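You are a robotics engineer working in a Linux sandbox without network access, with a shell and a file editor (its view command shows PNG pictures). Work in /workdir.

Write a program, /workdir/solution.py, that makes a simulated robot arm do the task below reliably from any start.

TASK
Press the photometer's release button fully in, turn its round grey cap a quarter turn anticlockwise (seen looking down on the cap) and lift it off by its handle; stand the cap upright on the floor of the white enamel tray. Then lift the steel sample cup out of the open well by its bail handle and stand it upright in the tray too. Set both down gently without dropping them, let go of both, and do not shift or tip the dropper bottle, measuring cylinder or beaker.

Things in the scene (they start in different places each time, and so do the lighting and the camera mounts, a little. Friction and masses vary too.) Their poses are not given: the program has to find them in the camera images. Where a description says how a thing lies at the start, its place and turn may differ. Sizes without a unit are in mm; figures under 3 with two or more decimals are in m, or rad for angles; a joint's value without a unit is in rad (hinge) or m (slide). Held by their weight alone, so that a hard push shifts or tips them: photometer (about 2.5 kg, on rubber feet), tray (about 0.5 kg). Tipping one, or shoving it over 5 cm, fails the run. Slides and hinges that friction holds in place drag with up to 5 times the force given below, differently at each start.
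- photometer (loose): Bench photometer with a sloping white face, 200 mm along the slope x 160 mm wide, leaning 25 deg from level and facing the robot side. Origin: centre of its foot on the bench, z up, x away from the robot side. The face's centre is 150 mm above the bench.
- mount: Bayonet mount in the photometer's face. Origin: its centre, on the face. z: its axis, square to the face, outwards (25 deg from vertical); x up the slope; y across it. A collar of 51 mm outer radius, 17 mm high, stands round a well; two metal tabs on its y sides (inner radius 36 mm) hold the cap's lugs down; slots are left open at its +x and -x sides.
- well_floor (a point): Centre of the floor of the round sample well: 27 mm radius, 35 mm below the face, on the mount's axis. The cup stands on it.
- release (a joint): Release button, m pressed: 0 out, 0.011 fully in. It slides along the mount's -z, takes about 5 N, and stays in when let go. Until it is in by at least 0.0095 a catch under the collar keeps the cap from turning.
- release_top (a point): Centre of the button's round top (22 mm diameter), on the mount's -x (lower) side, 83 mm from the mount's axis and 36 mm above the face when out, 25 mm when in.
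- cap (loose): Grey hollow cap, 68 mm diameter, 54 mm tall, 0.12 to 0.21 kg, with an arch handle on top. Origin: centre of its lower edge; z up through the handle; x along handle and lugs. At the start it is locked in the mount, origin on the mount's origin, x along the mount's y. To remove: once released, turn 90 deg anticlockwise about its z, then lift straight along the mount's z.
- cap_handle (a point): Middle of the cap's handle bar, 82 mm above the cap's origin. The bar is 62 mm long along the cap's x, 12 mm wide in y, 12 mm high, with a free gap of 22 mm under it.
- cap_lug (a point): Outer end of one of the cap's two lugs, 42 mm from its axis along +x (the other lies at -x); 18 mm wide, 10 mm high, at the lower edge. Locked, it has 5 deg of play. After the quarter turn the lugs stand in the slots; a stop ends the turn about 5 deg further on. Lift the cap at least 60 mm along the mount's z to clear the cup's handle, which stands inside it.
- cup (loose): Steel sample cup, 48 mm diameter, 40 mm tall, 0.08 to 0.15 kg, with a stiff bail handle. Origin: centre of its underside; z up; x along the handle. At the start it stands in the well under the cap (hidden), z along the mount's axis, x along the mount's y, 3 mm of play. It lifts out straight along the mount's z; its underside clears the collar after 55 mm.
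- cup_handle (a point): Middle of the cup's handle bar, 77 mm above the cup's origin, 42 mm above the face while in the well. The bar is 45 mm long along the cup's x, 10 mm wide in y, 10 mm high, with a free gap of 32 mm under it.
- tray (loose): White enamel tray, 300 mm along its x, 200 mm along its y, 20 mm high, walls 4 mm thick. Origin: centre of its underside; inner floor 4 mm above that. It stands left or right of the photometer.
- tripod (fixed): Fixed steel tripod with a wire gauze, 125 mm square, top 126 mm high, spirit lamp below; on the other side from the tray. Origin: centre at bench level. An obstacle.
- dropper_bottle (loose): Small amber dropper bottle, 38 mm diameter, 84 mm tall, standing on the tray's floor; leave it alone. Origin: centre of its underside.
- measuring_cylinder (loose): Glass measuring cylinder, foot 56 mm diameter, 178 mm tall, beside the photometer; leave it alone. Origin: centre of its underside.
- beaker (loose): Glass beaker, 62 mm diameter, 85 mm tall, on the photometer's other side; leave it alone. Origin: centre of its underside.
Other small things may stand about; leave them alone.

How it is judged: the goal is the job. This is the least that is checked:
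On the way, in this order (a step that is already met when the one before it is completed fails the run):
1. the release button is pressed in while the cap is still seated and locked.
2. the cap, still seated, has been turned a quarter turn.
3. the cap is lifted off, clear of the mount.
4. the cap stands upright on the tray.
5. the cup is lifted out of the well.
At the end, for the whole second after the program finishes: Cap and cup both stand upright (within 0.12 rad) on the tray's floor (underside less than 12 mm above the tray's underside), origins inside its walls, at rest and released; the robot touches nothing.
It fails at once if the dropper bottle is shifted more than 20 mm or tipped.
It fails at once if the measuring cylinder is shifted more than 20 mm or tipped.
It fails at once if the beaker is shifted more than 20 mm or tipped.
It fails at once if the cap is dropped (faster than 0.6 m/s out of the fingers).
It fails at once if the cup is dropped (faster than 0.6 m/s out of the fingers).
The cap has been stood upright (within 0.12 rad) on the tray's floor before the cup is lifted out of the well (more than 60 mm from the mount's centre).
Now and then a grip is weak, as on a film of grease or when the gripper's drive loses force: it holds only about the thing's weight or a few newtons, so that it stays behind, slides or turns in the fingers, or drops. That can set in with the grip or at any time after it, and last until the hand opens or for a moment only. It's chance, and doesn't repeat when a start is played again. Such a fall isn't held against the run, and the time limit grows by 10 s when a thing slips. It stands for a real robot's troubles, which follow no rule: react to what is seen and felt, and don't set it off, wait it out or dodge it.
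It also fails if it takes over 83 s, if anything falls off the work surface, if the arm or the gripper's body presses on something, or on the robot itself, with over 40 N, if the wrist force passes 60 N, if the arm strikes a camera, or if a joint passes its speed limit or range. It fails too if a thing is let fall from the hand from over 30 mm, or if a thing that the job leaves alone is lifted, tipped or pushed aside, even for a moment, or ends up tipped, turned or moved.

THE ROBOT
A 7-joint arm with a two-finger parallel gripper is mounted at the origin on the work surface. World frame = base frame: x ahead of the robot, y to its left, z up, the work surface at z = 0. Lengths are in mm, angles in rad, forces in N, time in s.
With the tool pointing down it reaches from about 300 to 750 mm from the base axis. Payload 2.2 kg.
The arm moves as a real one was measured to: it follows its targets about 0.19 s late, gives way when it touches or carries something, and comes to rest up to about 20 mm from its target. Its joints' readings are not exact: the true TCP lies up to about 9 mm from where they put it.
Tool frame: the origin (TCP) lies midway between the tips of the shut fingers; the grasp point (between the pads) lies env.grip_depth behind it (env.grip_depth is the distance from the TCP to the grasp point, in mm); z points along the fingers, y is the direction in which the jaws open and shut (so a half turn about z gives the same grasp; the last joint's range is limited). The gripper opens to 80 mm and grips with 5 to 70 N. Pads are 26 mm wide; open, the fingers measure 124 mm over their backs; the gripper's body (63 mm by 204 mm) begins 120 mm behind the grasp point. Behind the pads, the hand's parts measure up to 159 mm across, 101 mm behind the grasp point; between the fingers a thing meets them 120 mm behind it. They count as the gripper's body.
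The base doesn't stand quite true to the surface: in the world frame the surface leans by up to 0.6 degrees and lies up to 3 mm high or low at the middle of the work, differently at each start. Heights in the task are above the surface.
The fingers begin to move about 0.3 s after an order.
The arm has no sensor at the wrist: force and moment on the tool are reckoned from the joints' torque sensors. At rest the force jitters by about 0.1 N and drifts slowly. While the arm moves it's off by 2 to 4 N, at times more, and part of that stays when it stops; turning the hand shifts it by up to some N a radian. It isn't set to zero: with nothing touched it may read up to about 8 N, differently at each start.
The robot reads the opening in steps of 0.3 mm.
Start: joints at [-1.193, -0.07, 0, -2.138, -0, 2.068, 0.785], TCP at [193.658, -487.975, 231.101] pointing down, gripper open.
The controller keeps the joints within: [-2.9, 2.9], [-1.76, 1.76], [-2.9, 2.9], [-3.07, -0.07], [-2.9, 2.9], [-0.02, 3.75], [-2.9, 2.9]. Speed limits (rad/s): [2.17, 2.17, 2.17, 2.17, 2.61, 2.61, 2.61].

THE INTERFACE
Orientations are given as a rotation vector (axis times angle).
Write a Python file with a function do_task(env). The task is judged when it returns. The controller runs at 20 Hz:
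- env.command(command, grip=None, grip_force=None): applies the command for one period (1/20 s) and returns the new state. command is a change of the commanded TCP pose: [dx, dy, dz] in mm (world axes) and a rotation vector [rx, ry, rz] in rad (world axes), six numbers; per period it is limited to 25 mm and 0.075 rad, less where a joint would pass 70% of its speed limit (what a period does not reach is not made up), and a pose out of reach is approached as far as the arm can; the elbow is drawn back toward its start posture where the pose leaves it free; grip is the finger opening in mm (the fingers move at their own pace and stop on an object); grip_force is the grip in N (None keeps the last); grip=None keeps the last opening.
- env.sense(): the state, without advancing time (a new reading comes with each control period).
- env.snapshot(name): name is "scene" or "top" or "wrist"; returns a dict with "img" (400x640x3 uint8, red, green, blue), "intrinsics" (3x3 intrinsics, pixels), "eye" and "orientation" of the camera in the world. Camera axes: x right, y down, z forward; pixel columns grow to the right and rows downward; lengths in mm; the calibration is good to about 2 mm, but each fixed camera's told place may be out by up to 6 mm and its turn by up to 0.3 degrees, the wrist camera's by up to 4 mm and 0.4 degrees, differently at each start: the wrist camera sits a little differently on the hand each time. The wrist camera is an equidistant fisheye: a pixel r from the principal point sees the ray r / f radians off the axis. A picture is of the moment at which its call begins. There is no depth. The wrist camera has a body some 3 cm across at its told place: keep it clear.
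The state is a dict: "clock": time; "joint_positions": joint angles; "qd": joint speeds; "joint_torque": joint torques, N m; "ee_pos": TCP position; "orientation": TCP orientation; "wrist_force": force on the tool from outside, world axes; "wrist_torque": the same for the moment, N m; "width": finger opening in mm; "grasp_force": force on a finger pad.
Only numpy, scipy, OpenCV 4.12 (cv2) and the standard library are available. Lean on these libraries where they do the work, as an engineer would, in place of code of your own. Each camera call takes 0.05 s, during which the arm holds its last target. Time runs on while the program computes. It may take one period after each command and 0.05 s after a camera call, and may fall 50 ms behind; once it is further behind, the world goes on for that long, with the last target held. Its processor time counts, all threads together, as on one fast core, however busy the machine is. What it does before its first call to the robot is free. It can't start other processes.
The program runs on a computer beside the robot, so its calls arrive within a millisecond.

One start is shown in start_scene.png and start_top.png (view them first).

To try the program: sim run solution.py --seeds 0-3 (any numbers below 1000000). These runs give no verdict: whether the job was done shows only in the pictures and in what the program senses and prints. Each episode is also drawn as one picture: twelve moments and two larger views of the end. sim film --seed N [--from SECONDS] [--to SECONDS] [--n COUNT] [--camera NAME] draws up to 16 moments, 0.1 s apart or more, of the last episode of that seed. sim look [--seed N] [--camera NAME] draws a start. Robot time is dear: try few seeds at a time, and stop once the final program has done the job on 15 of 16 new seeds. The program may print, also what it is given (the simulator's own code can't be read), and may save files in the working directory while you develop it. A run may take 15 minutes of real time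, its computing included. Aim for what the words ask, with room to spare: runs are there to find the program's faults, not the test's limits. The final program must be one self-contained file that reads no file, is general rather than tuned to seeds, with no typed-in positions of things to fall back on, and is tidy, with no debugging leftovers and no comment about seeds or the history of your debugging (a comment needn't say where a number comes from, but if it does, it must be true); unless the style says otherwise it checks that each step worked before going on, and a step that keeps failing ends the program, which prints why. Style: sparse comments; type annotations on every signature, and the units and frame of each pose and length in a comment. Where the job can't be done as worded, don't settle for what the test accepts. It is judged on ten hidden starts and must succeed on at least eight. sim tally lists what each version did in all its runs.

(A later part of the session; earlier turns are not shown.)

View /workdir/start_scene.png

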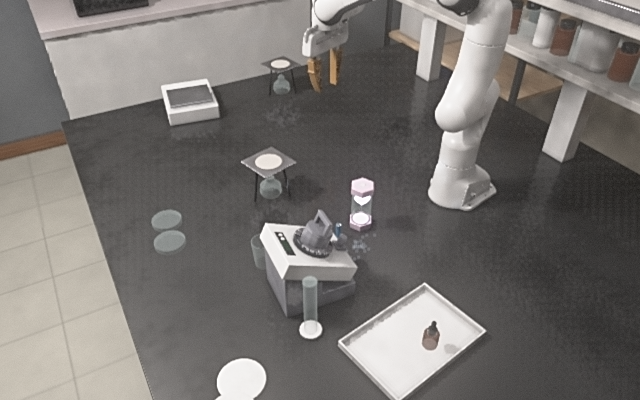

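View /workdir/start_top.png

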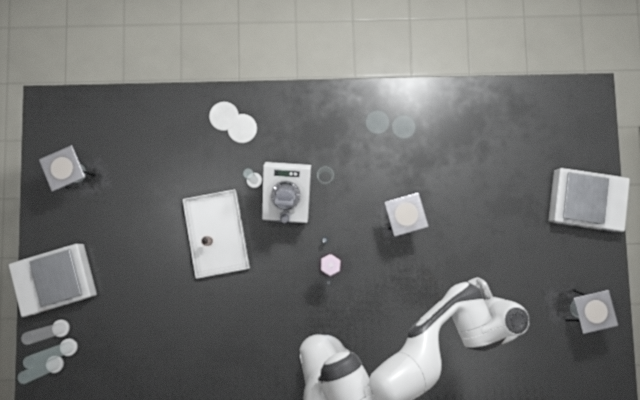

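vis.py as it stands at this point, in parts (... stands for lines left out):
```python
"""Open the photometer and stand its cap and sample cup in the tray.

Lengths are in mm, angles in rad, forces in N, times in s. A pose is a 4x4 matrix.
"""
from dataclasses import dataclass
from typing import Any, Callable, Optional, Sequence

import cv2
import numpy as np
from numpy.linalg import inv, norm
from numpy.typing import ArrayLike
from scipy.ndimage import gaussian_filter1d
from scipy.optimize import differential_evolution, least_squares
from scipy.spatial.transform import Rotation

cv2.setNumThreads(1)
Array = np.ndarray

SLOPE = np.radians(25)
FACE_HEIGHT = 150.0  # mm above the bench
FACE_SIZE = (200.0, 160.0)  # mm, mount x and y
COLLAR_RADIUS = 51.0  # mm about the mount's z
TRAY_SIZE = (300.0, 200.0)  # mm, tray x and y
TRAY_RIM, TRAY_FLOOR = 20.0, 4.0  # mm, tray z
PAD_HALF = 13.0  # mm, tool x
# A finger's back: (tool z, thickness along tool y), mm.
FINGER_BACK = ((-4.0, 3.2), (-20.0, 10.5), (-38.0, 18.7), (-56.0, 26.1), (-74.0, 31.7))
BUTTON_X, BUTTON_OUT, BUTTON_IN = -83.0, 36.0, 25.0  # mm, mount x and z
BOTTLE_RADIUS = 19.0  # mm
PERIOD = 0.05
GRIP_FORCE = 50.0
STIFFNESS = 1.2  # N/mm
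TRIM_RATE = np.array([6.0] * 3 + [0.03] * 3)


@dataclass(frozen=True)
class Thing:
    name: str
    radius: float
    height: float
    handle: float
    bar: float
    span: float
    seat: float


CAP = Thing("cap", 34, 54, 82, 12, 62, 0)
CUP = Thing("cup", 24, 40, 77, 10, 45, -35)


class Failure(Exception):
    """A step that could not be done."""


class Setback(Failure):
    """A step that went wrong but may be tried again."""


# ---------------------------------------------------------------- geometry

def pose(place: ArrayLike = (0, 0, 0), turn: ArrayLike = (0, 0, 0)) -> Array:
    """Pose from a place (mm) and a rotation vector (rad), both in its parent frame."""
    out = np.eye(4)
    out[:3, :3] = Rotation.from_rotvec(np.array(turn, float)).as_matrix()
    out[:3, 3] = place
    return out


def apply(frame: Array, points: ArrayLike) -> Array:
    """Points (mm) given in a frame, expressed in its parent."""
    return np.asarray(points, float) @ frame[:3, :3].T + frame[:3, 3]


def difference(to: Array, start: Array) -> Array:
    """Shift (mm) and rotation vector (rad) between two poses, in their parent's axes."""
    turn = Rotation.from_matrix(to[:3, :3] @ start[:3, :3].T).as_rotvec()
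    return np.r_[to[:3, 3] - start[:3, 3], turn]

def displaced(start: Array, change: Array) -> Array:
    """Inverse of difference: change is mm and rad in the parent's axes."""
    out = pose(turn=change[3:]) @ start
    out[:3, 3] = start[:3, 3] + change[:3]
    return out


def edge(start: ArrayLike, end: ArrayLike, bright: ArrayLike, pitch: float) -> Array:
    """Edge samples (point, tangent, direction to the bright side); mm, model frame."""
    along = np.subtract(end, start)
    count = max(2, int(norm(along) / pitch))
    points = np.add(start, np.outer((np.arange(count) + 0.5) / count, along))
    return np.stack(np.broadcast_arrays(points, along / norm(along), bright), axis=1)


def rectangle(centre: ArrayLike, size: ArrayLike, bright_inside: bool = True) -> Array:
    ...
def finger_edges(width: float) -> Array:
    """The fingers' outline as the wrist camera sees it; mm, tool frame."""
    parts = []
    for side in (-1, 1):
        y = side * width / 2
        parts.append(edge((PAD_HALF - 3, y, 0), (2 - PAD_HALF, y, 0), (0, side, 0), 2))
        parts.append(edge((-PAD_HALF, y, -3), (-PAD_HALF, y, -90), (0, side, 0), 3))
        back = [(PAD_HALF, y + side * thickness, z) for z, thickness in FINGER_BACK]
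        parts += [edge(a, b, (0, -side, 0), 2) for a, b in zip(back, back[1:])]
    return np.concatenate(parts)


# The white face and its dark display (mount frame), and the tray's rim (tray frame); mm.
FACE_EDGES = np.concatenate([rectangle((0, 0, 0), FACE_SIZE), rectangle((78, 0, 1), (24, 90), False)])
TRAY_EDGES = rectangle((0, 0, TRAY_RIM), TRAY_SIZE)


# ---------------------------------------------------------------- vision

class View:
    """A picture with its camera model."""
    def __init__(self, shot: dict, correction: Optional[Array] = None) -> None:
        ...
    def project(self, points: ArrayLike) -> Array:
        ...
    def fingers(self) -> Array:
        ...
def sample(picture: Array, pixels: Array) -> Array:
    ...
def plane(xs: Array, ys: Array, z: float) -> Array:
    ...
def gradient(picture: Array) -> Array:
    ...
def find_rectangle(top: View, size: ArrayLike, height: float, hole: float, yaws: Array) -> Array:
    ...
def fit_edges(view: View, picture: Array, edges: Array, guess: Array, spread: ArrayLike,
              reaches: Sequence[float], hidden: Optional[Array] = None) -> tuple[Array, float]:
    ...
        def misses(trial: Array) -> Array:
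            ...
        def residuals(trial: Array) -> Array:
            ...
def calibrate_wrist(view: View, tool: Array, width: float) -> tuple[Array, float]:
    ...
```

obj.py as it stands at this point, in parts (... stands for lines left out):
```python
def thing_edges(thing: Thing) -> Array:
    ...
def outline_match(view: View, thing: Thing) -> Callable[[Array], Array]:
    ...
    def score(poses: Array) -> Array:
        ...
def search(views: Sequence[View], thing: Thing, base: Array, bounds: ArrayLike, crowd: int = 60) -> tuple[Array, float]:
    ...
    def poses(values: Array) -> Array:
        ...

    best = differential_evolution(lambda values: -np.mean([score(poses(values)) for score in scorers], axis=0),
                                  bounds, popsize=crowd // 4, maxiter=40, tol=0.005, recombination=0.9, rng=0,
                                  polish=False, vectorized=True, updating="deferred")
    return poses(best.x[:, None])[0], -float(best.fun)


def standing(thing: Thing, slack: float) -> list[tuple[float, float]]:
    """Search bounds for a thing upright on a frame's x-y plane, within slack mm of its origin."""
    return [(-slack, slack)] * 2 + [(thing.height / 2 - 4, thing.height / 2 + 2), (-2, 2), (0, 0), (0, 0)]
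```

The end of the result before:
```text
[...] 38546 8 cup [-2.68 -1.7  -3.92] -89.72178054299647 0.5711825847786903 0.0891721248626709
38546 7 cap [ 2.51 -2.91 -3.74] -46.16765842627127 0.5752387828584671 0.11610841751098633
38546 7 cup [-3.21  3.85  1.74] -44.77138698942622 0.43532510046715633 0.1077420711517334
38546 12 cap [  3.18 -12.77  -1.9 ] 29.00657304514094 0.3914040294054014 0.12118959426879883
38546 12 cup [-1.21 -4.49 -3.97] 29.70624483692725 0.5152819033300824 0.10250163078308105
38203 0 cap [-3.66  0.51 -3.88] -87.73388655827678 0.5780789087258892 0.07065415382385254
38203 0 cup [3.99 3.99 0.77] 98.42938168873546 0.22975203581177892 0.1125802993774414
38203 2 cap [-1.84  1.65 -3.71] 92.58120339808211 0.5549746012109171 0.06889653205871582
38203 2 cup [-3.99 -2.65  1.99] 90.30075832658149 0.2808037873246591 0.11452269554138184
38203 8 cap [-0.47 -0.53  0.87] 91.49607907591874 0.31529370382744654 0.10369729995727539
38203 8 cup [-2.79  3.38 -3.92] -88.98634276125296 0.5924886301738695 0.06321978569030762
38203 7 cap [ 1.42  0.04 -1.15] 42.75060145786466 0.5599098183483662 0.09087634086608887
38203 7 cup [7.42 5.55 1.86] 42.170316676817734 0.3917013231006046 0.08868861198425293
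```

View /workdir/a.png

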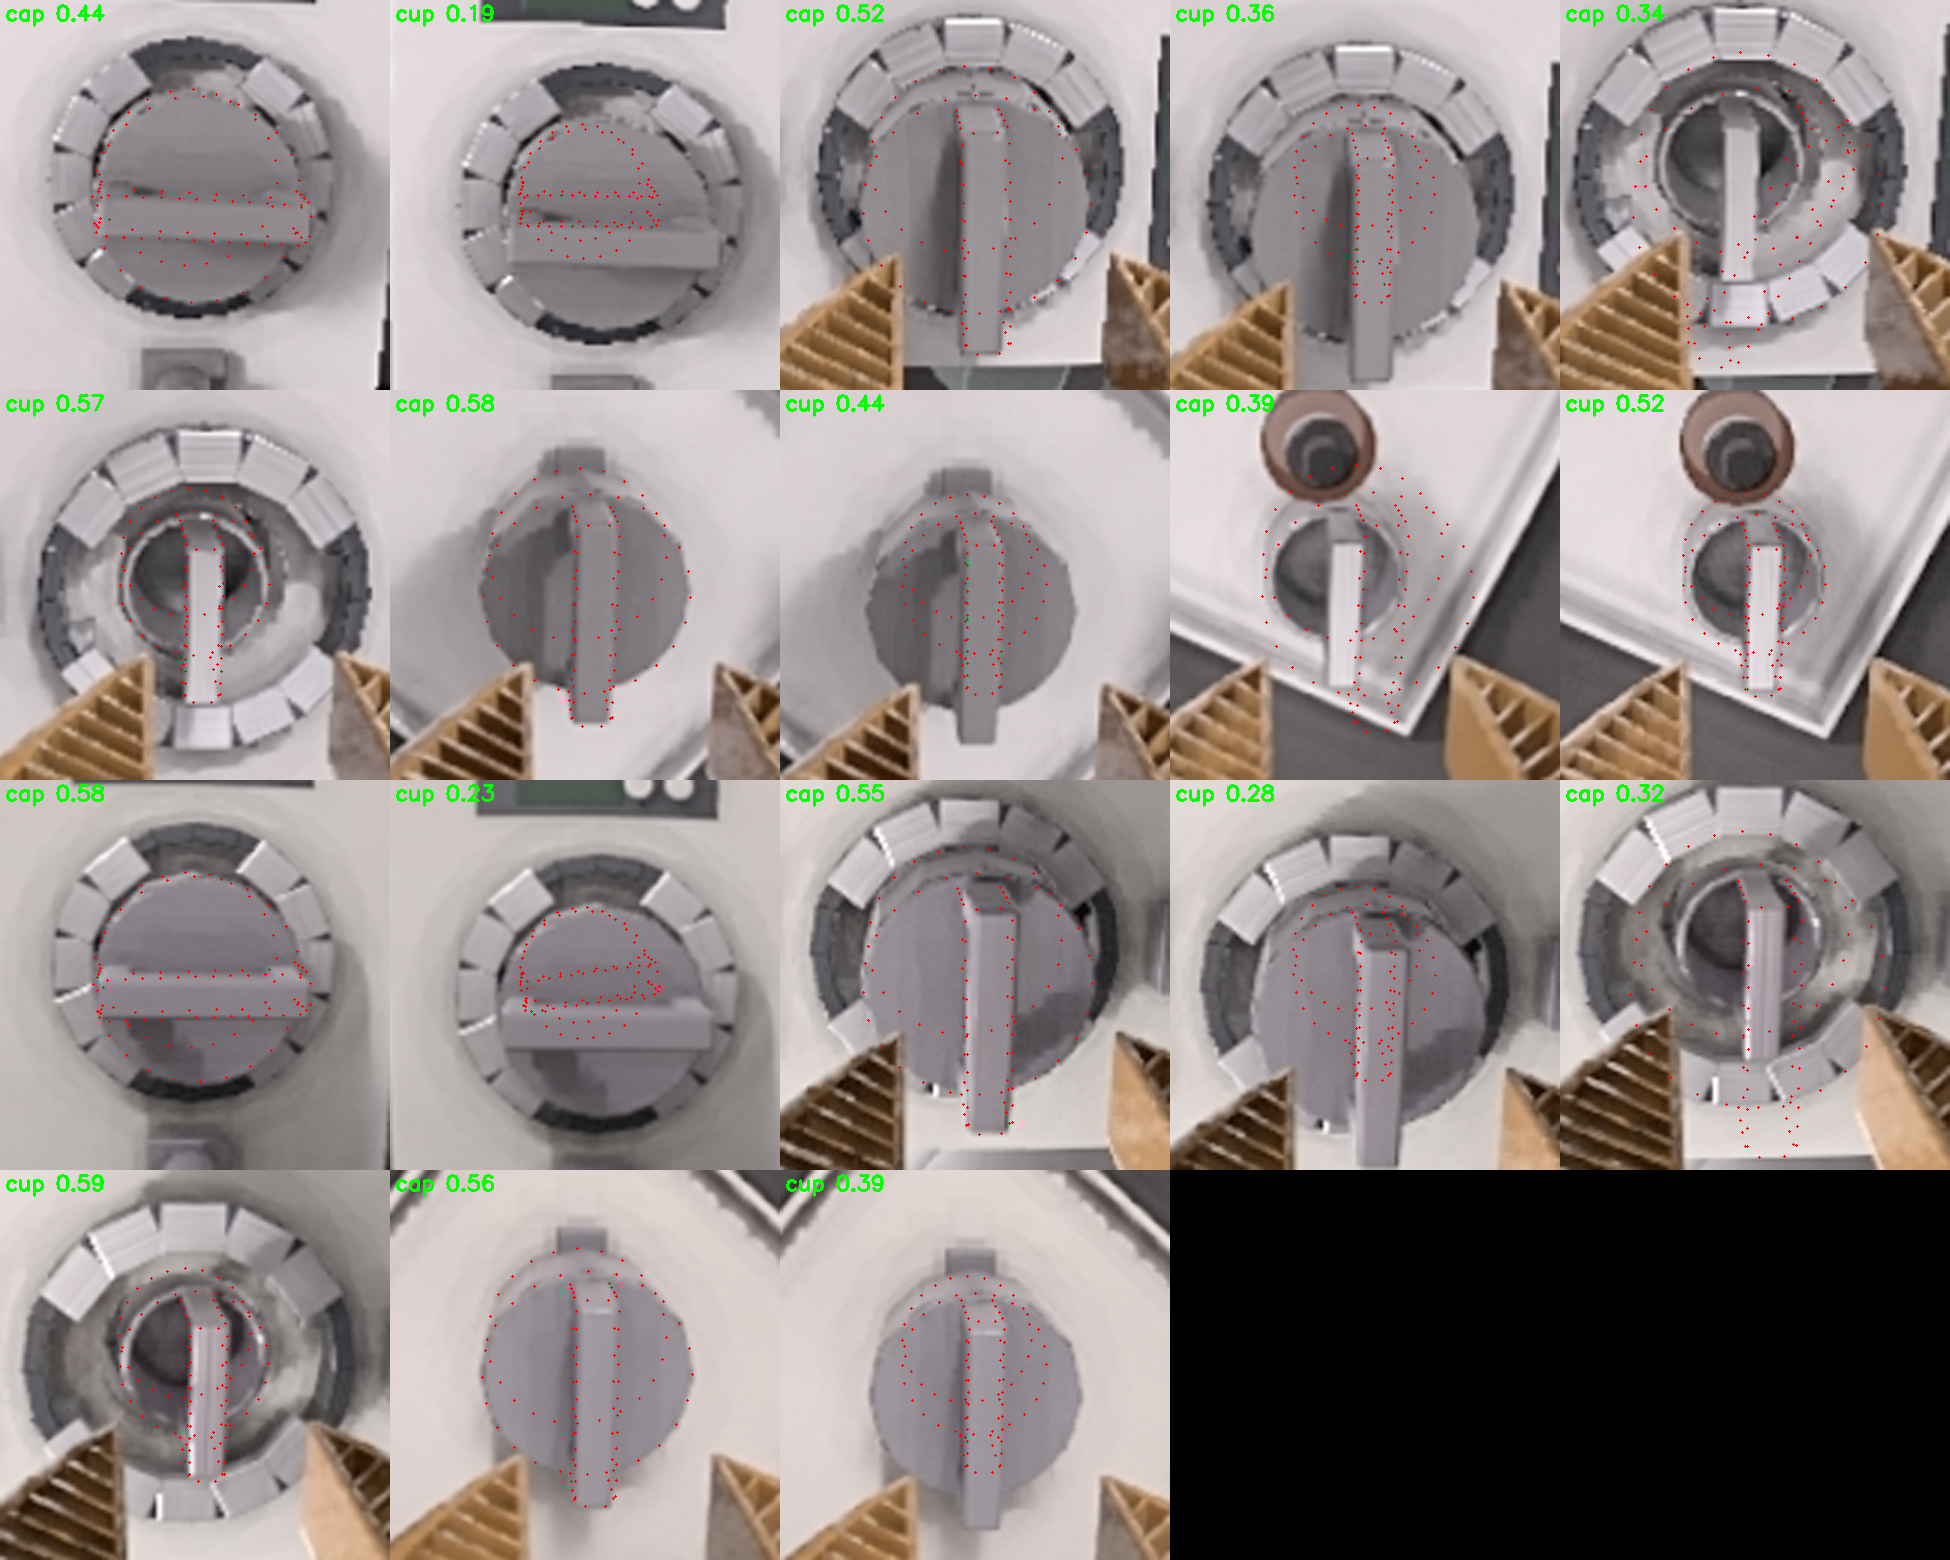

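```bash
cd /workdir; python3 - <<'E'
v=open('vis.py').read()
head='''"""Open the photometer and stand its cap and sample cup in the tray.

Lengths are in mm, angles in rad, forces in N, times in s. A pose is a 4x4 matrix.
"""
from dataclasses import dataclass
from itertools import product
from typing import Any, Callable, Iterable, Optional, Sequence

import cv2
import numpy as np
from numpy.linalg import inv, norm
from numpy.typing import ArrayLike
from scipy.ndimage import binary_fill_holes, gaussian_filter1d
from scipy.optimize import differential_evolution, least_squares
from scipy.spatial.transform import Rotation

cv2.setNumThreads(1)
Array = np.ndarray

SLOPE = np.radians(25)
FACE_HEIGHT = 150.0  # mm above the bench
FACE_SIZE = (200.0, 160.0)  # mm, mount x and y
COLLAR_RADIUS = 51.0  # mm about the mount's z
BUTTON_X, BUTTON_OUT, BUTTON_IN = -83.0, 36.0, 25.0  # mm, mount x, z and z
TRAY_SIZE = (300.0, 200.0)  # mm, tray x and y
TRAY_RIM, TRAY_FLOOR = 20.0, 4.0  # mm, tray z
TRAY_INSIDE = np.array([146.0, 96.0])  # mm from the origin to the walls, tray x and y
BOTTLE_RADIUS = 19.0  # mm about its z

PERIOD = 0.05
GRIP_FORCE = 50.0
ATTEMPTS = 5
STIFFNESS = 1.2  # N/mm at the TCP
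TRIM_LIMIT = np.array([6.0] * 3 + [0.03] * 3)  # largest error acted on; mm and rad, world axes
CRUISE = 298.0  # world z of the TCP at which a load passes over everything, mm
PAD_HALF = 13.0  # mm, tool x
# A finger's back: (tool z, thickness along tool y), mm.
FINGER_BACK = ((-4.0, 3.2), (-20.0, 10.5), (-38.0, 18.7), (-56.0, 26.1), (-74.0, 31.7))
# Modified DH rows: a (mm), d (mm), alpha (quarter turns); the last d runs on to the TCP.
LINKS = ((0, 333, 0), (0, 0, -1), (0, 316, 1), (82.5, 0, 1), (-82.5, 384, -1), (0, 0, 1), (88, 312.25, 1))
JOINT_LOW = np.array([-2.9, -1.76, -2.9, -3.07, -2.9, -0.02, -2.9])
JOINT_HIGH = np.array([2.9, 1.76, 2.9, -0.07, 2.9, 3.75, 2.9])
HEADINGS = np.arange(16) * np.pi / 8


@dataclass(frozen=True)
class Thing:
    """A cylinder with a handle bar on top; mm, in its own frame unless noted."""

    name: str
    radius: float
    height: float
    handle: float  # z of the bar's middle
    bar: float  # the bar's width and height
    span: float  # the bar's length
    hold: float  # z of the fingertips when they grip the bar
    seat: float  # mount z of its origin at the start


CAP = Thing("cap", radius=34, height=54, handle=82, bar=12, span=62, hold=61, seat=0)
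CUP = Thing("cup", radius=24, height=40, handle=77, bar=10, span=45, hold=53, seat=-35)


class Failure(Exception):
    """A step that cannot be done."""


class Setback(Failure):
    """A step that went wrong but may be tried again."""


'''
v=head+v[v.index('# ---------------------------------------------------------------- geometry'):]
v=v.replace('''def edge(start''','''def over(frame: Array, place: ArrayLike, turn: float, lean: float = 0.0) -> Array:
    """Tool pose (mm, the frame's parent) at a place in a frame (mm), pointing along its -z."""
    return frame @ pose(place, (0, 0, turn)) @ pose(turn=(0, lean, 0)) @ pose(turn=(np.pi, 0, 0))


def backed(tool: Array, distance: float) -> Array:
    """World tool pose (mm) drawn back so many mm along the fingers."""
    return tool @ pose((0, 0, -distance))


def aloft(tool: Array) -> Array:
    """World tool pose (mm) raised to at least the cruising height."""
    return pose((0, 0, max(0.0, CRUISE - tool[2, 3]))) @ tool


def heading(frame: Array) -> float:
    """Angle of a pose's x about its parent's z."""
    return float(np.arctan2(frame[1, 0], frame[0, 0]))


def edge(start''',1)
v=v.replace("y = side * width / 2","y = side * (width - 0.5) / 2  # the opening reads about 0.5 mm too wide")
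v=v.replace('''# The white face and its dark display (mount frame), and the tray's rim (tray frame); mm.
FACE_EDGES = np.concatenate([rectangle((0, 0, 0), FACE_SIZE), rectangle((78, 0, 1), (24, 90), False)])
TRAY_EDGES = rectangle((0, 0, TRAY_RIM), TRAY_SIZE)''','''# The white face, which looks a little oversize in pictures, and its dark display; mm, mount frame.
FACE_EDGES = np.concatenate([rectangle((0, 0, 0), np.add(FACE_SIZE, 1.6)), rectangle((78, 0, 1), (24, 90), False)])
TRAY_EDGES = rectangle((0, 0, TRAY_RIM), TRAY_SIZE)  # mm, tray frame''')
o=open('obj.py').read()
o=o[:o.index('def standing')]+'''def standing(thing: Thing, slack: float) -> list[tuple[float, float]]:
    """Search bounds for a thing upright on a frame's x-y plane, within slack mm of its origin."""
    return [(-slack, slack)] * 2 + [(thing.height / 2 - 7, thing.height / 2 + 7), (-2, 2), (0, 0), (0, 0)]


def lying(thing: Thing, slack: float, towards: float) -> list[tuple[float, float]]:
    """The same for a thing on its side, its handle pointing roughly towards a heading."""
    return [(-slack, slack)] * 2 + [(thing.radius - 7, thing.radius + 10), (towards - 0.6, towards + 0.6),
                                    (1.3, 1.9), (0, np.pi)]


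def askew(thing: Thing) -> list[tuple[float, float]]:
    """Search bounds (mm, mount frame) for a thing caught on the mount."""
    middle = thing.seat + thing.height / 2
    return [(-28, 15), (-18, 18), (middle, middle + 45), (-np.pi, np.pi), (0, 0.6), (-np.pi, np.pi)]
'''
rest='''

def fit_tray(view: View, guess: Array) -> tuple[Array, float]:
    """The tray's world pose (mm) as a fixed camera sees it, and the share of its rim found."""
    return fit_edges(view, view.grey, TRAY_EDGES, guess, [15, 15, 0.1, 0.001, 0.001, 0.05], (7, 3, 2))


def find_bottle(views: Sequence[View], tray: Array) -> Array:
    """The amber bottle's place in the tray frame (x, y; mm)."""
    xs, ys = np.arange(-129, 130, 3.0), np.arange(-78, 79, 3.0)
    score = np.zeros((len(xs), len(ys)), np.float32)
    for view in views:
        amber = view.orange / (view.grey + 60)
        seen, _ = fit_tray(view, tray)
        for z in (15, 30, 45):
            layer = sample(amber, view.project(apply(seen, plane(xs, ys, z))))
            score += np.maximum(layer - max(0, np.median(layer)), 0)
    _, peak, _, (col, row) = cv2.minMaxLoc(cv2.GaussianBlur(score, (0, 0), 3))
    if peak < 0.08:
        raise Failure("the dropper bottle is not to be seen in the tray")
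    return np.array([xs[row], ys[col]])


def find_change(before: Sequence[View], after: Sequence[View], known: Array, near: Array) -> Array:
    """World x, y (mm) of a newcomer on the bench, away from known balls (world x, y, z, radius; mm)."""
    grid = plane(np.arange(150, 880, 4.0), np.arange(-700, 700, 4.0), 28)
    total = np.zeros(grid.shape[:2])
    for old, new, weight in zip(before, after, (1.0, 0.5)):
        change = cv2.GaussianBlur(np.log((new.grey + 20) / (old.grey + 20)), (0, 0), 0.8)
        change = np.clip(abs(change - np.median(change)) - 0.04, 0, 0.3)
        for ball in known:
            radius = ball[3] * new.intrinsics[0, 0] / norm(ball[:3] - new.camera[:3, 3])
            cv2.circle(change, new.project(ball[:3]).astype(int).tolist(), int(radius), 0, -1)
        layer = sample(change, new.project(grid))
        total += weight * (cv2.GaussianBlur(layer, (0, 0), 5) - cv2.GaussianBlur(layer, (0, 0), 14))
    total /= 1 + (norm(grid[..., :2] - near[:2], axis=2) / 500) ** 2
    return grid[np.unravel_index(total.argmax(), total.shape)][:2]


# ---------------------------------------------------------------- planning

def choose_spots(tray: Array, bottle: Array, mount: Array, cap: Optional[Array] = None) -> Array:
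    """World places (mm) in the tray with the most room for cap and cup; cap: its world place, if it is there."""
    spots = plane(np.arange(-110, 111, 10.0), np.arange(-60, 61, 10.0), TRAY_FLOOR).reshape(-1, 3)  # tray frame
    world = apply(tray, spots)
    walls = (TRAY_INSIDE - abs(spots[:, :2])).min(axis=1)
    from_bottle = norm(spots[:, :2] - bottle, axis=1) - BOTTLE_RADIUS
    from_photometer = norm(world[:, :2] - mount[:2, 3], axis=1) - norm(FACE_SIZE) / 2
    tight = np.exp(-np.array([walls, from_bottle - 25, from_photometer - 30]) / 10).sum(axis=0)
    apart = norm(spots[:, None] - spots, axis=2) - CAP.radius - CUP.radius - 15
    crowding = tight[:, None] * np.exp((CAP.radius + 6) / 10) + tight * np.exp(CUP.radius / 10) + np.exp(-apart / 10)
    first = crowding.min(axis=1).argmin() if cap is None else norm(world - cap, axis=1).argmin()
    return world[[first, crowding[first].argmin()]]


class Obstacles:
    """Takes as occupied what looks cluttered to both fixed cameras; things in the tray are kept as balls."""

    def __init__(self, views: Sequence[View], tray: Array) -> None:
        self.views = views
        self.balls = np.empty((0, 4))  # world x, y, z and radius, mm
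        self.gaps = []
        for view in views:
            clutter = (norm(gradient(np.log(view.grey + 20)), axis=2) > 0.04).astype(np.uint8)
            if view is views[0]:
                rim = apply(tray, rectangle((0, 0, TRAY_RIM), np.add(TRAY_SIZE, 40))[:, 0])
                cv2.fillPoly(clutter, [view.project(rim).astype(np.int32)], 0)
            clutter = cv2.morphologyEx(clutter, cv2.MORPH_CLOSE, cv2.getStructuringElement(cv2.MORPH_ELLIPSE, (21, 21)))
            self.gaps.append(cv2.distanceTransform(1 - clutter, cv2.DIST_L2, 3))

    def add(self, foot: Array, radius: float) -> None:
        """Note a thing of this radius (mm) that stands at a world place (mm)."""
        self.balls = np.r_[self.balls, [np.r_[foot + (0, 0, z), radius] for z in (15, 35, 55, 88 - radius)]]

    def clearance(self, tool: Array, opening: float) -> float:
        """Room (mm) round the hand at a world pose (mm) with its fingers so many mm apart."""
        fingers = [(0, side * (opening / 2 + t / 2), z, 8 + t / 2) for z, t in FINGER_BACK for side in (-1, 1)]
        body = [(0, y, z, 38) for y in (-70, -35, 0, 35, 70) for z in (-158, -190)]
        hand = np.array(fingers + body + [(80, -21, -185, 25), (0, 0, -240, 55), (0, 0, -310, 75)])  # tool frame
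        centres = apply(tool, hand[:, :3])
        gaps = [sample(gap, view.project(centres)) * norm(centres - view.camera[:3, 3], axis=1) / view.intrinsics[0, 0]
                for view, gap in zip(self.views, self.gaps)]
        clutter = np.max([*gaps, centres[:, 2] - 200], axis=0)
        balls = (norm(centres[:, None] - self.balls[:, :3], axis=2) - self.balls[:, 3]).min(axis=1)
        return float((np.minimum(clutter, balls) - hand[:, 3]).min())


def link_frames(joints: Array) -> Array:
    """World poses (mm) of the seven joints; the last is the TCP."""
    frames = [np.eye(4)]
    for (a, d, twist), angle in zip(LINKS, joints - np.r_[[0] * 6, np.pi / 4]):
        c, s, flat = np.cos(angle), np.sin(angle), 1 - abs(twist)
        frames.append(frames[-1] @ [[c, -s, 0, a], [s * flat, c * flat, -twist, -twist * d],
                                    [s * twist, c * twist, flat, flat * d], [0, 0, 0, 1]])
    return np.array(frames[1:])


def follow(joints: Array, *targets: Array) -> Optional[Array]:
    """Joints after moving through world tool poses (mm); None if that nears a limit of the arm."""
    for target in targets:
        for _ in range(60):
            frames = link_frames(joints)
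            error = difference(target, frames[-1]) / np.repeat((300, 1), 3)
            if norm(error) < 0.01:
                break
            axes = frames[:, :3, 2]
            jacobian = np.c_[np.cross(axes, frames[-1, :3, 3] - frames[:, :3, 3]) / 300, axes].T
            inverse = np.linalg.pinv(jacobian, rcond=0.03)
            elbow = (np.eye(7) - inverse @ jacobian)[2] * -0.3 * joints[2]
            joints = joints + inverse @ error / max(1.0, norm(error) / 0.2) + elbow
            if (joints < JOINT_LOW + 0.1).any() or (joints > JOINT_HIGH - 0.1).any():
                return None
        else:
            return None
    return joints if abs(joints[6]) < 2.6 else None


def turning(a: Array, b: Array) -> float:
    """Angle between two poses."""
    return float(norm(difference(a, b)[3:]))


# ---------------------------------------------------------------- motion

class Arm:
    """Follows tool poses (world, mm) and trims away the arm's sag and friction."""

    def __init__(self, env: Any) -> None:
        self.env = env
        self.states = [env.sense()] * 3
        self.goal = self.sent = self.tool  # world, mm
        self.recent = [self.goal] * 8
        self.trim = np.zeros(6)  # mm and rad, world axes
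        self.zero = np.zeros(6)
        self.opening = 80.0  # mm
        self.held: Optional[float] = None  # width of what is in the fingers, mm

    @property
    def tool(self) -> Array:
        """Measured TCP pose; world, mm."""
        return pose(self.states[-1]["ee_pos"], self.states[-1]["orientation"])

    @property
    def joints(self) -> Array:
        return np.array(self.states[-1]["joint_positions"])

    @property
    def speed(self) -> float:
        """Of the TCP, mm/s."""
        return float(norm(np.subtract(self.states[-1]["ee_pos"], self.states[-2]["ee_pos"])) / PERIOD)

    @property
    def force(self) -> Array:
        """Outside force on the tool since the last tare; world axes."""
        return self.reading("wrist_force") - self.zero[:3]

    @property
    def twist(self) -> float:
        """Outside moment (N m) about the tool's z since the last tare."""
        return float((self.reading("wrist_torque") - self.zero[3:]) @ self.tool[:3, 2])

    def reading(self, name: str) -> Array:
        return np.mean([state[name] for state in self.states], axis=0)

    def tare(self) -> None:
        self.zero = np.r_[self.reading("wrist_force"), self.reading("wrist_torque")]

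    def step(self, goal: Array, soft: ArrayLike = 0.0) -> None:
        """One period towards a world pose (mm); soft, a number or a matrix, gives way to contact."""
        self.goal, tool = goal, self.tool
        error = np.mean([difference(late, tool) for late in self.recent[:6]], axis=0)  # allows for the arm's lag
        push = np.dot(soft, self.force)
        error[:3] += push * max(0.0, 1 - 4 / max(norm(push), 1e-6))
        self.trim += 0.12 / (1 + (self.speed / 200) ** 2) * np.clip(error, -TRIM_LIMIT, TRIM_LIMIT)
        change = difference(displaced(goal, self.trim), self.sent)
        change /= max(1.0, norm(change[:3]) / 25, norm(change[3:]) / 0.075)
        self.states = self.states[1:] + [self.env.command(change, grip=self.opening, grip_force=GRIP_FORCE)]
        self.sent = displaced(self.sent, change)
        self.recent = self.recent[1:] + [goal]
        if norm(self.force) > 45:
            raise Failure("the hand is pushing too hard on something")
        if self.held is not None and self.reading("width") < self.held / 3:
            self.held = None
            raise Setback("it slipped out of the fingers")

    def wait(self, seconds: float, soft: float = 0.0) -> None:
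        for _ in range(round(seconds / PERIOD)):
            self.step(self.goal, soft)

    def move(self, *targets: Array, speed: float = 400, spin: float = 1.2, soft: float = 0.0,
             until: Optional[Callable[[], bool]] = None) -> bool:
        """Move through world poses (mm) at up to speed (mm/s) and spin (rad/s); True if until cut it short."""
        start = self.goal
        legs = [difference(b, a) for a, b in zip((start, *targets), targets)]
        spans = np.array([max(1.5 * norm(leg[:3]) / speed, 1.5 * norm(leg[3:]) / spin,
                              np.sqrt(norm(leg[:3]) / 220), 0.1) for leg in legs])
        begins = np.r_[0, np.cumsum(spans[:-1] - 0.3 * np.minimum(spans[:-1], spans[1:]))]
        for time in np.arange(PERIOD, begins[-1] + spans[-1] + PERIOD, PERIOD):
            goal = start
            for leg, part in zip(legs, np.clip((time - begins) / spans, 0, 1)):
                goal = displaced(goal, leg * part ** 2 * (3 - 2 * part))
            self.step(goal, soft)
            if until and until():
                self.stay()
                return True
        return False

    def settle(self, within: float, soft: float = 0.0) -> None:
        """Wait a little for the tool to rest within so many mm of its goal."""
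        for count in range(30):
            self.step(self.goal, soft)
            error = difference(self.goal, self.tool)
            if count > 5 and norm(error[:3]) < within and norm(error[3:]) < 0.01 * within and self.speed < 8:
                return

    def creep(self, direction: Array, speed: float, limit: float, until: Callable[[], bool]) -> bool:
        """Advance along a world direction at speed (mm/s) by at most limit mm; True if until came to hold."""
        done = False
        for _ in range(int(limit / speed / PERIOD)):
            self.step(pose(direction * speed * PERIOD) @ self.goal, np.eye(3) - np.outer(direction, direction))
            if done := until():
                break
        self.stay()
        return done

    def stay(self) -> None:
        """Take the present pose as the goal and ease off whatever the tool is leaning on."""
        self.goal = self.tool
        self.recent = [self.goal] * len(self.recent)
        self.trim[:3] = np.clip(difference(self.sent, self.goal)[:3] + self.force / STIFFNESS, -12, 12)

    def set_fingers(self, opening: float) -> None:
        """Drive the fingers towards an opening (mm) until they stop."""
        self.opening, self.held = opening, None
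        self.wait(0.5, soft=1)
        for _ in range(30):
            if np.ptp([state["width"] for state in self.states]) < 0.5:
                return
            self.step(self.goal, soft=1)


# ---------------------------------------------------------------- the job

class Job:
    """The steps of the task. mount and tray are world poses, bottle is x, y in the tray frame; all mm."""

    def __init__(self, env: Any) -> None:
        self.env = env
        self.arm = arm = Arm(env)
        self.home = arm.tool  # world, mm
        self.opening_views = top, _ = self.fixed_views()
        arm.wait(PERIOD)
        told = View(env.snapshot("wrist"), np.eye(4))
        self.correction, fingers = calibrate_wrist(told, arm.tool, float(arm.reading("width")))
        outline = (FACE_SIZE[0] * np.cos(SLOPE), FACE_SIZE[1])
        rough = find_rectangle(top, outline, FACE_HEIGHT, COLLAR_RADIUS, np.radians(np.arange(-44, 45, 4)))
        self.mount, face = fit_edges(top, top.grey, FACE_EDGES, rough @ pose(turn=(0, -SLOPE, 0)),
                                     [15, 15, 0.1, 0.001, 0.001, 0.1], (3, 2))
        rough = find_rectangle(top, TRAY_SIZE, TRAY_RIM, 0, np.radians(np.arange(-90, 90, 3)))
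        self.tray, rim = fit_tray(top, rough @ pose((0, 0, -TRAY_RIM)))
        for name, share in (("fingers", fingers), ("photometer", face), ("tray", rim)):
            if share < 0.3:
                raise Failure(f"the cameras cannot make out the {name}")
        self.bottle = find_bottle(self.opening_views, self.tray)
        self.obstacles = Obstacles(self.opening_views, self.tray)
        self.released = False
        print('DBG', fingers, face, rim, self.mount[:3, 3], heading(self.mount), self.tray[:3, 3], self.bottle)

    def run(self) -> None:
        arm = self.arm
        from_top = self.mount
        self.travel(over(self.mount, (-40, 0, 170), 0))
        self.sight_mount()
        self.tray = pose(difference(self.mount, from_top)[:3]) @ self.tray
        self.obstacles.add(apply(self.tray, np.r_[self.bottle, TRAY_FLOOR]), BOTTLE_RADIUS)
        self.press_release()
        cap = self.transfer(CAP, choose_spots(self.tray, self.bottle, self.mount)[0])
        self.obstacles.add(cap, CAP.radius)
        self.transfer(CUP, choose_spots(self.tray, self.bottle, self.mount, cap)[1])
        arm.wait(0.2)

    def fixed_views(self) -> tuple[View, View]:
        return View(self.env.snapshot("top")), View(self.env.snapshot("scene"))

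    def wrist_view(self) -> View:
        self.arm.settle(8)
        return View(self.env.snapshot("wrist"), self.correction)

    def route(self, start: Array, target: Array) -> list[Array]:
        """World tool poses (mm) that lead from start to target above everything on the bench."""
        return [aloft(end) for end in (start, target) if end[2, 3] < CRUISE] + [target]

    def travel(self, *choices: Array) -> None:
        """Go to whichever of these world tool poses (mm) is in reach with the least turning."""
        arm = self.arm
        for target in sorted(choices, key=lambda choice: turning(choice, arm.goal)):
            if follow(arm.joints, *self.route(arm.goal, target)) is not None:
                arm.move(*self.route(arm.goal, target))
                return
        raise Failure("the arm cannot reach where it has to go")

    def sight_mount(self) -> View:
        view = self.wrist_view()
        guess = pose(self.mount[:3, 3], (0, 0, heading(self.mount))) @ pose(turn=(0, -SLOPE, 0))
        self.mount, share = fit_edges(view, view.grey, FACE_EDGES, guess, [15, 15, 10, 0.015, 0.015, 0.1],
                                      (16, 6, 2), view.fingers())
        print('DBG mount', self.arm.states[-1]['clock'], difference(self.mount, guess), share)
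        if share < 0.5:
            raise Failure("the wrist camera cannot make out the photometer's face")
        return view

    def press_release(self) -> None:
        arm, axis = self.arm, self.mount[:3, 2]
        trace: list[tuple[float, float]] = []  # fingertips' mount z (mm), force along it

        def bottomed() -> bool:
            height, force = (inv(self.mount) @ arm.tool)[2, 3], arm.force @ axis
            trace.append((height, force))
            rise = force - min(f for h, f in trace if h < height + 0.8)
            return force > 32 or (height < BUTTON_IN + 4 and force > 15 and rise > 9)

        for _ in range(ATTEMPTS):
            trace.clear()
            arm.opening = 0
            arm.move(over(self.mount, (BUTTON_X, 0, 120), 0), over(self.mount, (BUTTON_X + 2, 0, BUTTON_OUT + 12), 0))
            arm.settle(3)
            arm.tare()
            stopped = arm.creep(-axis, 14, 50, bottomed)
            print('DBG press', arm.states[-1]['clock'], (inv(self.mount) @ arm.tool)[:3, 3], arm.force @ self.mount[:3, :3])
            arm.move(over(self.mount, (BUTTON_X - 5, 0, 120), 0), speed=180)
            if stopped and abs(trace[-1][0] - BUTTON_IN) < 6:
                self.released = True
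                return
            self.sight_mount()
        raise Failure("the release button does not go fully in")

    def transfer(self, thing: Thing, spot: Array) -> Array:
        """Bring a thing from the mount to a world place (mm) in the tray; returns the world place it stands at."""
        where = self.seat(thing, np.pi / 2)
        for _ in range(ATTEMPTS):
            try:
                target = self.take_out(thing, where, spot) if self.is_seated(thing, where) else self.pick_up(thing, where, spot)
                self.set_down(target)
            except Setback as setback:
                print(f"The {thing.name}: {setback}.")
                print('DBG', self.arm.states[-1]['clock'], self.arm.tool[:3, 3])
            self.let_go()
            where = self.locate(thing)
            if self.stands_in_tray(where):
                print(f"The {thing.name} stands in the tray.")
                return where[:3, 3]
        raise Failure(f"the {thing.name} is not standing in the tray after {ATTEMPTS} attempts")

    def seat(self, thing: Thing, angle: float) -> Array:
        """World pose (mm) of a thing in the mount, where its weight draws it a little down the slope."""
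        return self.mount @ pose((-1.5, 0, thing.seat), (0, 0, angle))

    def is_seated(self, thing: Thing, where: Array) -> bool:
        """where: world pose, mm."""
        local = inv(self.seat(thing, 0)) @ where
        return bool(norm(local[:3, 3]) < 7 and local[2, 2] > np.cos(0.12))

    def stands_in_tray(self, where: Array) -> bool:
        """where: world pose, mm."""
        local = inv(self.tray) @ where
        return bool((abs(local[:2, 3]) < TRAY_INSIDE - 15).all() and local[2, 3] < TRAY_RIM and local[2, 2] > np.cos(0.1))

    def grip(self, width: float) -> None:
        """Shut the fingers on something so many mm wide."""
        self.arm.set_fingers(0)
        self.check_grip(width)
        self.arm.held = width

    def check_grip(self, width: float) -> None:
        """width: mm expected between the pads, which give by a few mm."""
        state = self.arm.states[-1]
        print('DBG grip', state['clock'], state['width'], state['grasp_force'], self.arm.force, (inv(self.mount) @ self.arm.tool)[:3, 3])
        if state["grasp_force"] < GRIP_FORCE / 2:
            raise Setback("the grip is weak")
        if not width - 6 < state["width"] < width + 2:
            raise Setback("it does not lie square between the fingers")

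    def reach_for(self, grasp: Array) -> None:
        """Feel the way to a world tool pose (mm), stopping short of anything in the way."""
        arm = self.arm
        arm.tare()
        if not arm.move(grasp, speed=110, until=lambda: norm(arm.force) > 12):
            arm.settle(1.8, soft=1)
        if norm(difference(grasp, arm.tool)[:3]) > 12:
            raise Setback("something is in the fingers' way")

    def take_out(self, thing: Thing, where: Array, spot: Array) -> Array:
        """Unlock and lift a thing seated at a world pose (mm); returns the world tool pose (mm) to set it down."""
        arm = self.arm
        if not self.released:
            self.travel(over(self.mount, (-40, 0, 170), 0))
            self.press_release()
        angle = (heading(inv(self.mount) @ where) - np.pi / 4) % np.pi + np.pi / 4
        to_turn = np.pi - angle if thing is CAP else 0.0
        hold = over(pose(), (0, 0, thing.hold), 0)  # the thing's frame, mm

        def hover(turn: float) -> Array:
            """World tool pose (mm) above the handle."""
            return backed(self.seat(thing, turn) @ hold, 78)

        def strain(turn: float) -> float:
            ends = [follow(arm.joints, aloft(arm.goal), hover(turn), hover(turn + more)) for more in (0, to_turn)]
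            return max(np.inf if end is None else abs(end[6]) for end in ends)

        angle = min(angle, angle - np.pi, key=strain)
        arm.opening = 40
        self.travel(hover(angle))
        self.sight_mount()
        target = self.plan_set_down(hold, spot, 40, hover(angle + to_turn))
        if target is None:
            raise Failure(f"there is no way to set the {thing.name} down")
        self.reach_for(self.seat(thing, angle) @ hold)
        arm.tare()
        self.grip(thing.bar)
        if abs(to_turn) > 0.05:
            turned = arm.goal @ pose(turn=(0, 0, -to_turn))
            if not arm.move(turned, spin=1.0, soft=1, until=lambda: abs(arm.twist) > 1.2):
                arm.settle(2.5, soft=1)
            print('DBG turn', turning(turned, arm.tool), arm.twist)
            if turning(turned, arm.tool) > 0.08:
                self.released = False
                raise Setback("it does not turn")
            self.check_grip(thing.bar)
        if arm.move(backed(arm.goal, 78), speed=85, soft=1, until=lambda: norm(arm.force) > 16):
            arm.move(self.seat(thing, angle + to_turn) @ hold, speed=40, soft=1)
            raise Setback("it sticks in the mount")
        return target

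    def pick_up(self, thing: Thing, where: Array, spot: Array) -> Array:
        """Lift a fallen thing from a world pose (mm); returns the world tool pose (mm) to set it down."""
        arm = self.arm
        if where[2, 2] > 0.5:
            width, opening = thing.bar, 45
            holds = [over(pose(), (0, 0, thing.hold + 3), turn, lean)  # the thing's frame, mm
                     for lean, turn in product((0, -0.4, 0.4), (0, np.pi))]
        else:
            # On its side it is taken round the body, at a slant that lets the hand stand it up.
            width, opening = 2 * thing.radius, min(80, 2 * thing.radius + 22)
            up = np.arctan2(where[2, 1], where[2, 0])
            holds = [backed(over(pose(), (0, 0, thing.height / 2), up, lean), -7) @ pose(turn=(0, 0, turn))
                     for lean, turn in product((0.85, 1.05, 0.65, 1.25), (0, np.pi))]
        for hold in sorted(holds, key=lambda h: -min(15.0, self.obstacles.clearance(where @ h, opening))):
            grasp = where @ hold
            print('DBG clear', self.obstacles.clearance(grasp, opening))
            on_mount = grasp[2, 3] > FACE_HEIGHT
            if not on_mount and self.obstacles.clearance(grasp, opening) < -8:
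                break
            path = self.route(arm.goal, backed(grasp, 65))
            lifted = pose(where[:3, 2] * 60 if on_mount else (0, 0, 40)) @ grasp
            target = self.plan_set_down(hold, spot, opening, *path, grasp, lifted)
            if target is not None:
                arm.opening = opening
                arm.move(*path, spin=1.0)
                arm.settle(3)
                self.reach_for(grasp)
                self.grip(width)
                if arm.move(lifted, speed=85, soft=1, until=lambda: norm(arm.force) > 18):
                    raise Setback("it is caught on something")
                return target
        raise Failure(f"the {thing.name} has fallen where the hand cannot take it safely")

    def plan_set_down(self, hold: Array, spot: Array, opening: float, *path: Array) -> Optional[Array]:
        """World tool pose (mm) that stands a thing at a world place (mm) after a path of world tool poses.

        hold: tool pose in the thing's frame (mm); opening: of the fingers when they let go (mm).
        """
        joints = follow(self.arm.joints, *path)
        if joints is None:
            return None
        targets = [pose(spot, (0, 0, turn)) @ hold for turn in HEADINGS]
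        rooms = [self.obstacles.clearance(target, opening) for target in targets]
        costs = [turning(target, path[-1]) - min(room, 30) / 10 for target, room in zip(targets, rooms)]
        for best in np.argsort(costs):
            if rooms[best] > min(0, max(rooms) - 5) and follow(joints, *self.route(path[-1], targets[best])) is not None:
                print('DBG room', rooms[best], turning(targets[best], path[-1]))
                return targets[best]
        return None

    def set_down(self, target: Array) -> None:
        """Carry the load to a world tool pose (mm) and lower it until the tray bears it."""
        arm = self.arm
        arm.move(*self.route(arm.goal, pose((0, 0, 32)) @ target))
        arm.settle(6)
        arm.tare()
        ok = arm.creep(np.array([0.0, 0.0, -1.0]), 22, 55, lambda: arm.force[2] > 7 and arm.speed < 8)
        print('DBG down', ok, arm.states[-1]['clock'], difference(arm.tool, target), arm.force, arm.states[-1]['grasp_force'])

    def let_go(self) -> None:
        arm = self.arm
        arm.set_fingers(min(80.0, float(arm.reading("width")) + 30))
        arm.move(backed(arm.goal, 85 if arm.goal[2, 3] < CRUISE - 40 else 20), speed=200)

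    def locate(self, thing: Thing) -> Array:
        """World pose (mm) of a thing that has left the fingers: under the hand if it is there, else wherever it fell."""
        arm = self.arm
        last = arm.tool[:3, 3]  # world, mm
        if norm(apply(inv(self.mount), last)[:2]) < 110:
            found = self.look_on_mount(thing)
            if found is not None:
                return found
        elif last[2] < CRUISE - 40:
            below = apply(arm.tool, (0, 0, 85))
            found, score = search([self.wrist_view()], thing, self.ground(below), standing(thing, 25))
            print('DBG stand', score, (inv(self.tray) @ found)[:3, 3])
            if score > 0.42:
                return found
        return self.look_on_bench(thing, last)

    def ground(self, place: Array) -> Array:
        """Level world pose (mm) on the tray's floor or the bench, under a world place (mm)."""
        foot = np.r_[place[:2], self.tray[2, 3]]
        inside = (abs(apply(inv(self.tray), foot)[:2]) < TRAY_INSIDE).all()
        return pose(foot + (0, 0, TRAY_FLOOR * inside))

    def stereo_views(self) -> list[View]:
        middle, views = self.arm.goal, []
        for side in (-55, 55):  # mm, tool y
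            self.arm.move(middle @ pose((0, side, 0)))
            views.append(self.wrist_view())
        return views

    def look_on_mount(self, thing: Thing) -> Optional[Array]:
        """World pose (mm) of the thing if it is in or on the mount."""
        arm = self.arm
        arm.opening = 70
        arm.move(over(self.mount, (0, 0, thing.seat + 175), heading(inv(self.mount) @ arm.goal)))
        view = self.sight_mount()
        found, score = search([view], thing, self.seat(thing, 0), standing(thing, 4))
        print('DBG seated', score, (inv(self.mount) @ found)[:3, 3], heading(inv(self.mount) @ found))
        if score < 0.45:
            found, score = search([view, *self.stereo_views()], thing, self.mount, askew(thing), 300)
            print('DBG askew', score, difference(inv(self.mount) @ found, pose()))
            if score < 0.36:
                return None
            if not self.is_seated(thing, found):
                return found
        return self.seat(thing, heading(inv(self.mount) @ found))

    def look_on_bench(self, thing: Thing, last: Array) -> Array:
        """World pose (mm) of a thing that fell from a world place (mm)."""
        arm = self.arm
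        arm.opening = 80
        bearing = np.arctan2(last[1], last[0])
        arm.move(aloft(arm.goal), aloft(over(pose(), arm.goal[:3, 3], bearing + (np.pi / 4 - arm.joints[6]) / 3)))
        self.travel(self.home)
        arm.settle(5)
        links = link_frames(arm.joints)[:, :3, 3]
        body = np.concatenate([np.linspace(a, b, 8) for a, b in zip(np.r_[[(0, 0, 0)], links], links)])
        known = np.r_[np.c_[body, np.full(len(body), 95)], [np.r_[apply(self.mount, (0, 0, 40)), 70]],
                      self.obstacles.balls + (0, 0, 0, 12)]
        base = self.ground(find_change(self.opening_views, self.fixed_views(), known, last))
        print('DBG change', base[:3, 3])
        self.travel(*(over(base @ pose(turn=(0, 0, turn)), (-30, 0, 225), 0) for turn in HEADINGS))
        views = self.stereo_views()
        guesses = [standing(thing, 30)] + [lying(thing, 30, towards) for towards in HEADINGS[::2]]
        found, score = max((search(views, thing, base, bounds) for bounds in guesses), key=lambda fit: fit[1])
        print('DBG bench', self.env.sense()['clock'], score, found[:3, 3], found[:3, 2])
        if score < 0.3:
            raise Failure(f"the {thing.name} has fallen and is not to be found")
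        return found


def do_task(env: Any) -> None:
    try:
        Job(env).run()
    except Failure as failure:
        print(f"Stopped: {failure}.")
'''
open('main.py','w').write(v+o+rest)
E
sed -i 's/j.arm.zero,/j.arm.zero[:3],/' harness.py
cat main.py harness.py > dev.py; time sim run dev.py --seeds 4-7
```

```text
seed 4: ran (45.49 s, 0.39 s of it while the program computed)
  peaks (forces smoothed over 0.04 s; joint_speed as a share of its limit): {'wrist_N': 23.64, 'joint_speed': 0.65}
  printed:
    DBG 0.972972972972973 0.973404255319149 0.855 [627.335 103.171 150.003] -0.2480991500425447 [ 496.955 -273.721    0.004] [24. 21.]
    DBG mount 4.5417 [10.672  3.79   8.265 -0.001 -0.001  0.01 ] 0.9728260869565217
    DBG press 8.9417 [-81.062  -0.419  23.998] [-6.656 -4.443 19.216]
    DBG mount 13.3917 [ 0.726 -2.694  0.781 -0.006  0.004 -0.005] 0.9735099337748344
    DBG room 56.15425795919075 0.6927698913220226
    DBG grip 16.2417 9.423 50.000037252902985 [-2.26  -0.572 -0.609] [-1.395  0.898 60.441]
    DBG turn 0.008909651825894142 0.005787088441866872
    DBG grip 18.9917 9.423 50.003655552864075 [-2.53   2.015 -0.199] [-0.58   0.752 60.647]
    DBG down True 25.7417 [ 1.506  0.256 -0.85   0.001 -0.006  0.001] [0.583 1.904 8.092] 50.001879036426544
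    DBG stand 0.4767174338649669 [-79.995 -30.901   3.877]
    The cap stands in the tray.
    DBG mount 31.2917 [-0.434  0.369 -0.719 -0.005  0.003 -0.002] 0.9594594594594594
    DBG room 20.458195074964255 0.7637190936622361
    DBG grip 34.7417 7.329000000000001 50.000091791152954 [-1.589  0.014  0.773] [-1.45   0.036 15.818]
    DBG down True 41.6917 [-0.934  0.407 -3.061 -0.001 -0.003  0.001] [-0.181 -1.699  7.259] 49.99974846839905
    DBG stand 0.5977090052319467 [ 99.21  -52.825  -2.818]
    The cup stands in the tray.
    tag 39049
seed 5: ran (45.8 s, 0.4 s of it while the program computed)
  peaks (forces smoothed over 0.04 s; joint_speed as a share of its limit): {'wrist_N': 26.73, 'joint_speed': 0.5}
  printed:
    DBG 0.9864864864864865 0.9361702127659575 0.71 [638.136 108.04  150.002] -0.13928968376195439 [ 368.55  -275.726    0.004] [-87.   6.]
    DBG mount 4.55 [ 6.075  2.094  5.783  0.002 -0.007  0.012] 0.9615384615384616
    DBG press 9.05 [-80.979  -0.027  24.16 ] [-6.904 -3.295 24.934]
    DBG mount 13.45 [ 1.215 -1.187  0.949  0.004 -0.004 -0.001] 0.9333333333333333
    DBG room 30.784478945738556 1.1285459033377505
    DBG grip 16.25 9.423 50.000092685222626 [-0.896 -0.977  0.174] [-1.24   0.617 60.463]
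    DBG turn 0.008601976770658548 0.9015933265355089
    DBG grip 19.0 9.423 50.002427101135254 [0.91  1.506 4.201] [-0.789  0.555 60.6  ]
    DBG down True 25.7 [ 1.728 -0.55  -6.248 -0.002 -0.007  0.   ] [-1.907  0.815  7.832] 50.00033050775528
    DBG stand 0.5796797586154273 [81.263 27.879 -2.504]
    The cap stands in the tray.
    DBG mount 31.1 [-0.408  0.48  -0.519  0.003 -0.005  0.003] 0.9375
    DBG room 14.78870865554478 0.458739386458221
    DBG grip 34.55 7.329000000000001 49.99989062547684 [-0.821  0.683  1.451] [-1.23  -0.19  16.242]
    DBG down True 41.95 [ 1.679 -1.263 -8.556 -0.003 -0.007  0.   ] [-1.299  0.288  7.073] 49.99976009130478
    DBG stand 0.6013283666436198 [  1.341 -44.315  -2.885]
    The cup stands in the tray.
    tag 38791
seed 6: ran (46.3 s, 0.45 s of it while the program computed)
  peaks (forces smoothed over 0.04 s; joint_speed as a share of its limit): {'wrist_N': 31.07, 'joint_speed': 0.67}
  printed:
    DBG 0.9797297297297297 0.8723404255319149 0.77 [676.52   87.739 150.002] -0.05870698303333713 [ 542.922 -367.566    0.003] [-12.  18.]
    DBG mount 4.65 [ 6.816  7.621  7.448 -0.001  0.001 -0.009] 0.9510869565217391
    DBG press 9.5 [-81.202  -0.055  23.763] [-5.808 -3.712 27.232]
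    DBG mount 13.25 [ 0.688 -2.27   0.526 -0.005 -0.001 -0.004] 0.9935897435897436
    DBG room 52.72588659157512 0.5424396543745786
    DBG grip 16.1 9.423 49.999922811985016 [-0.256  0.748 -1.917] [-0.67   0.631 60.244]
    DBG turn 0.008881949685872088 -0.09359391275677062
    DBG grip 18.85 9.423 50.00101000070572 [ 4.41   0.488 -0.954] [-0.621  0.828 60.577]
    DBG down True 25.85 [ 0.907 -0.289 -2.415 -0.002 -0.003 -0.   ] [0.838 1.302 7.532] 50.000301003456116
    DBG stand 0.47142962701345076 [ 78.42  -36.985   5.67 ]
    The cap stands in the tray.
    DBG mount 31.55 [-0.417  0.624 -0.172 -0.006 -0.002  0.   ] 0.9662162162162162
    DBG room 47.14335318877601 0.44327932268949927
    DBG grip 35.0 7.329000000000001 49.999900460243225 [-3.65   0.018 -2.583] [-1.823  0.654 16.446]
    DBG down True 42.55 [ 0.268  0.041 -3.299 -0.004 -0.006 -0.001] [0.02  0.565 7.202] 49.99980479478836
    DBG stand 0.5774267753232147 [-90.466 -42.36    1.633]
    The cup stands in the tray.
    tag 42900
seed 7: ran (44.43 s, 0.38 s of it while the program computed)
  peaks (forces smoothed over 0.04 s; joint_speed as a share of its limit): {'wrist_N': 26.0, 'joint_speed': 0.46}
  printed:
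    DBG 0.9391891891891891 0.7712765957446809 0.695 [552.049 122.282 150.001] -0.16370445888711277 [362.523 416.698   0.004] [ 96. -30.]
    DBG mount 4.425 [ 4.301  5.03   7.963 -0.005 -0.006  0.005] 0.8784530386740331
    DBG press 9.225 [-80.576   0.48   23.274] [-9.377 -2.396 24.499]
    DBG mount 13.475 [ 2.121 -2.418  1.427 -0.002 -0.008 -0.004] 0.98
    DBG room 36.35188829517027 0.47233701666129685
    DBG grip 16.225 9.423 49.99957859516144 [-1.154  1.318  0.995] [-1.03  -0.213 60.637]
    DBG turn 0.008906335101741157 0.16518026762727545
    DBG grip 18.975 9.423 50.00263452529907 [ 0.472 -1.552  3.214] [-0.244  1.098 60.854]
    DBG down True 25.225 [ 1.472  2.155 -0.751  0.005 -0.006 -0.001] [-0.313 -1.154  7.145] 50.00080168247223
    DBG stand 0.5525582864023408 [-68.433 -17.582   4.154]
    The cap stands in the tray.
    DBG mount 31.275 [-0.57   0.568 -0.397  0.001 -0.008  0.005] 0.9794520547945206
    DBG room 37.50398160712274 0.7659745845018621
    DBG grip 34.075 7.329000000000001 49.999999701976776 [-0.833 -0.89  -0.231] [-1.406  0.982 17.734]
    DBG down True 40.675 [-0.786  0.076  0.064  0.004 -0.007 -0.014] [-0.598 -0.563  7.663] 50.000184774398804
    DBG stand 0.6055260345136029 [18.951 37.607 -2.729]
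    The cup stands in the tray.
    tag 36503
seed 4 drawn, picture: /workdir/pics/film_20_4.png
seed 5 drawn, picture: /workdir/pics/film_20_5.png
seed 6 drawn, picture: /workdir/pics/film_20_6.png
seed 7 drawn, picture: /workdir/pics/film_20_7.png
4 run

real	0m56.922s
user	0m0.026s
sys	0m0.023s
```

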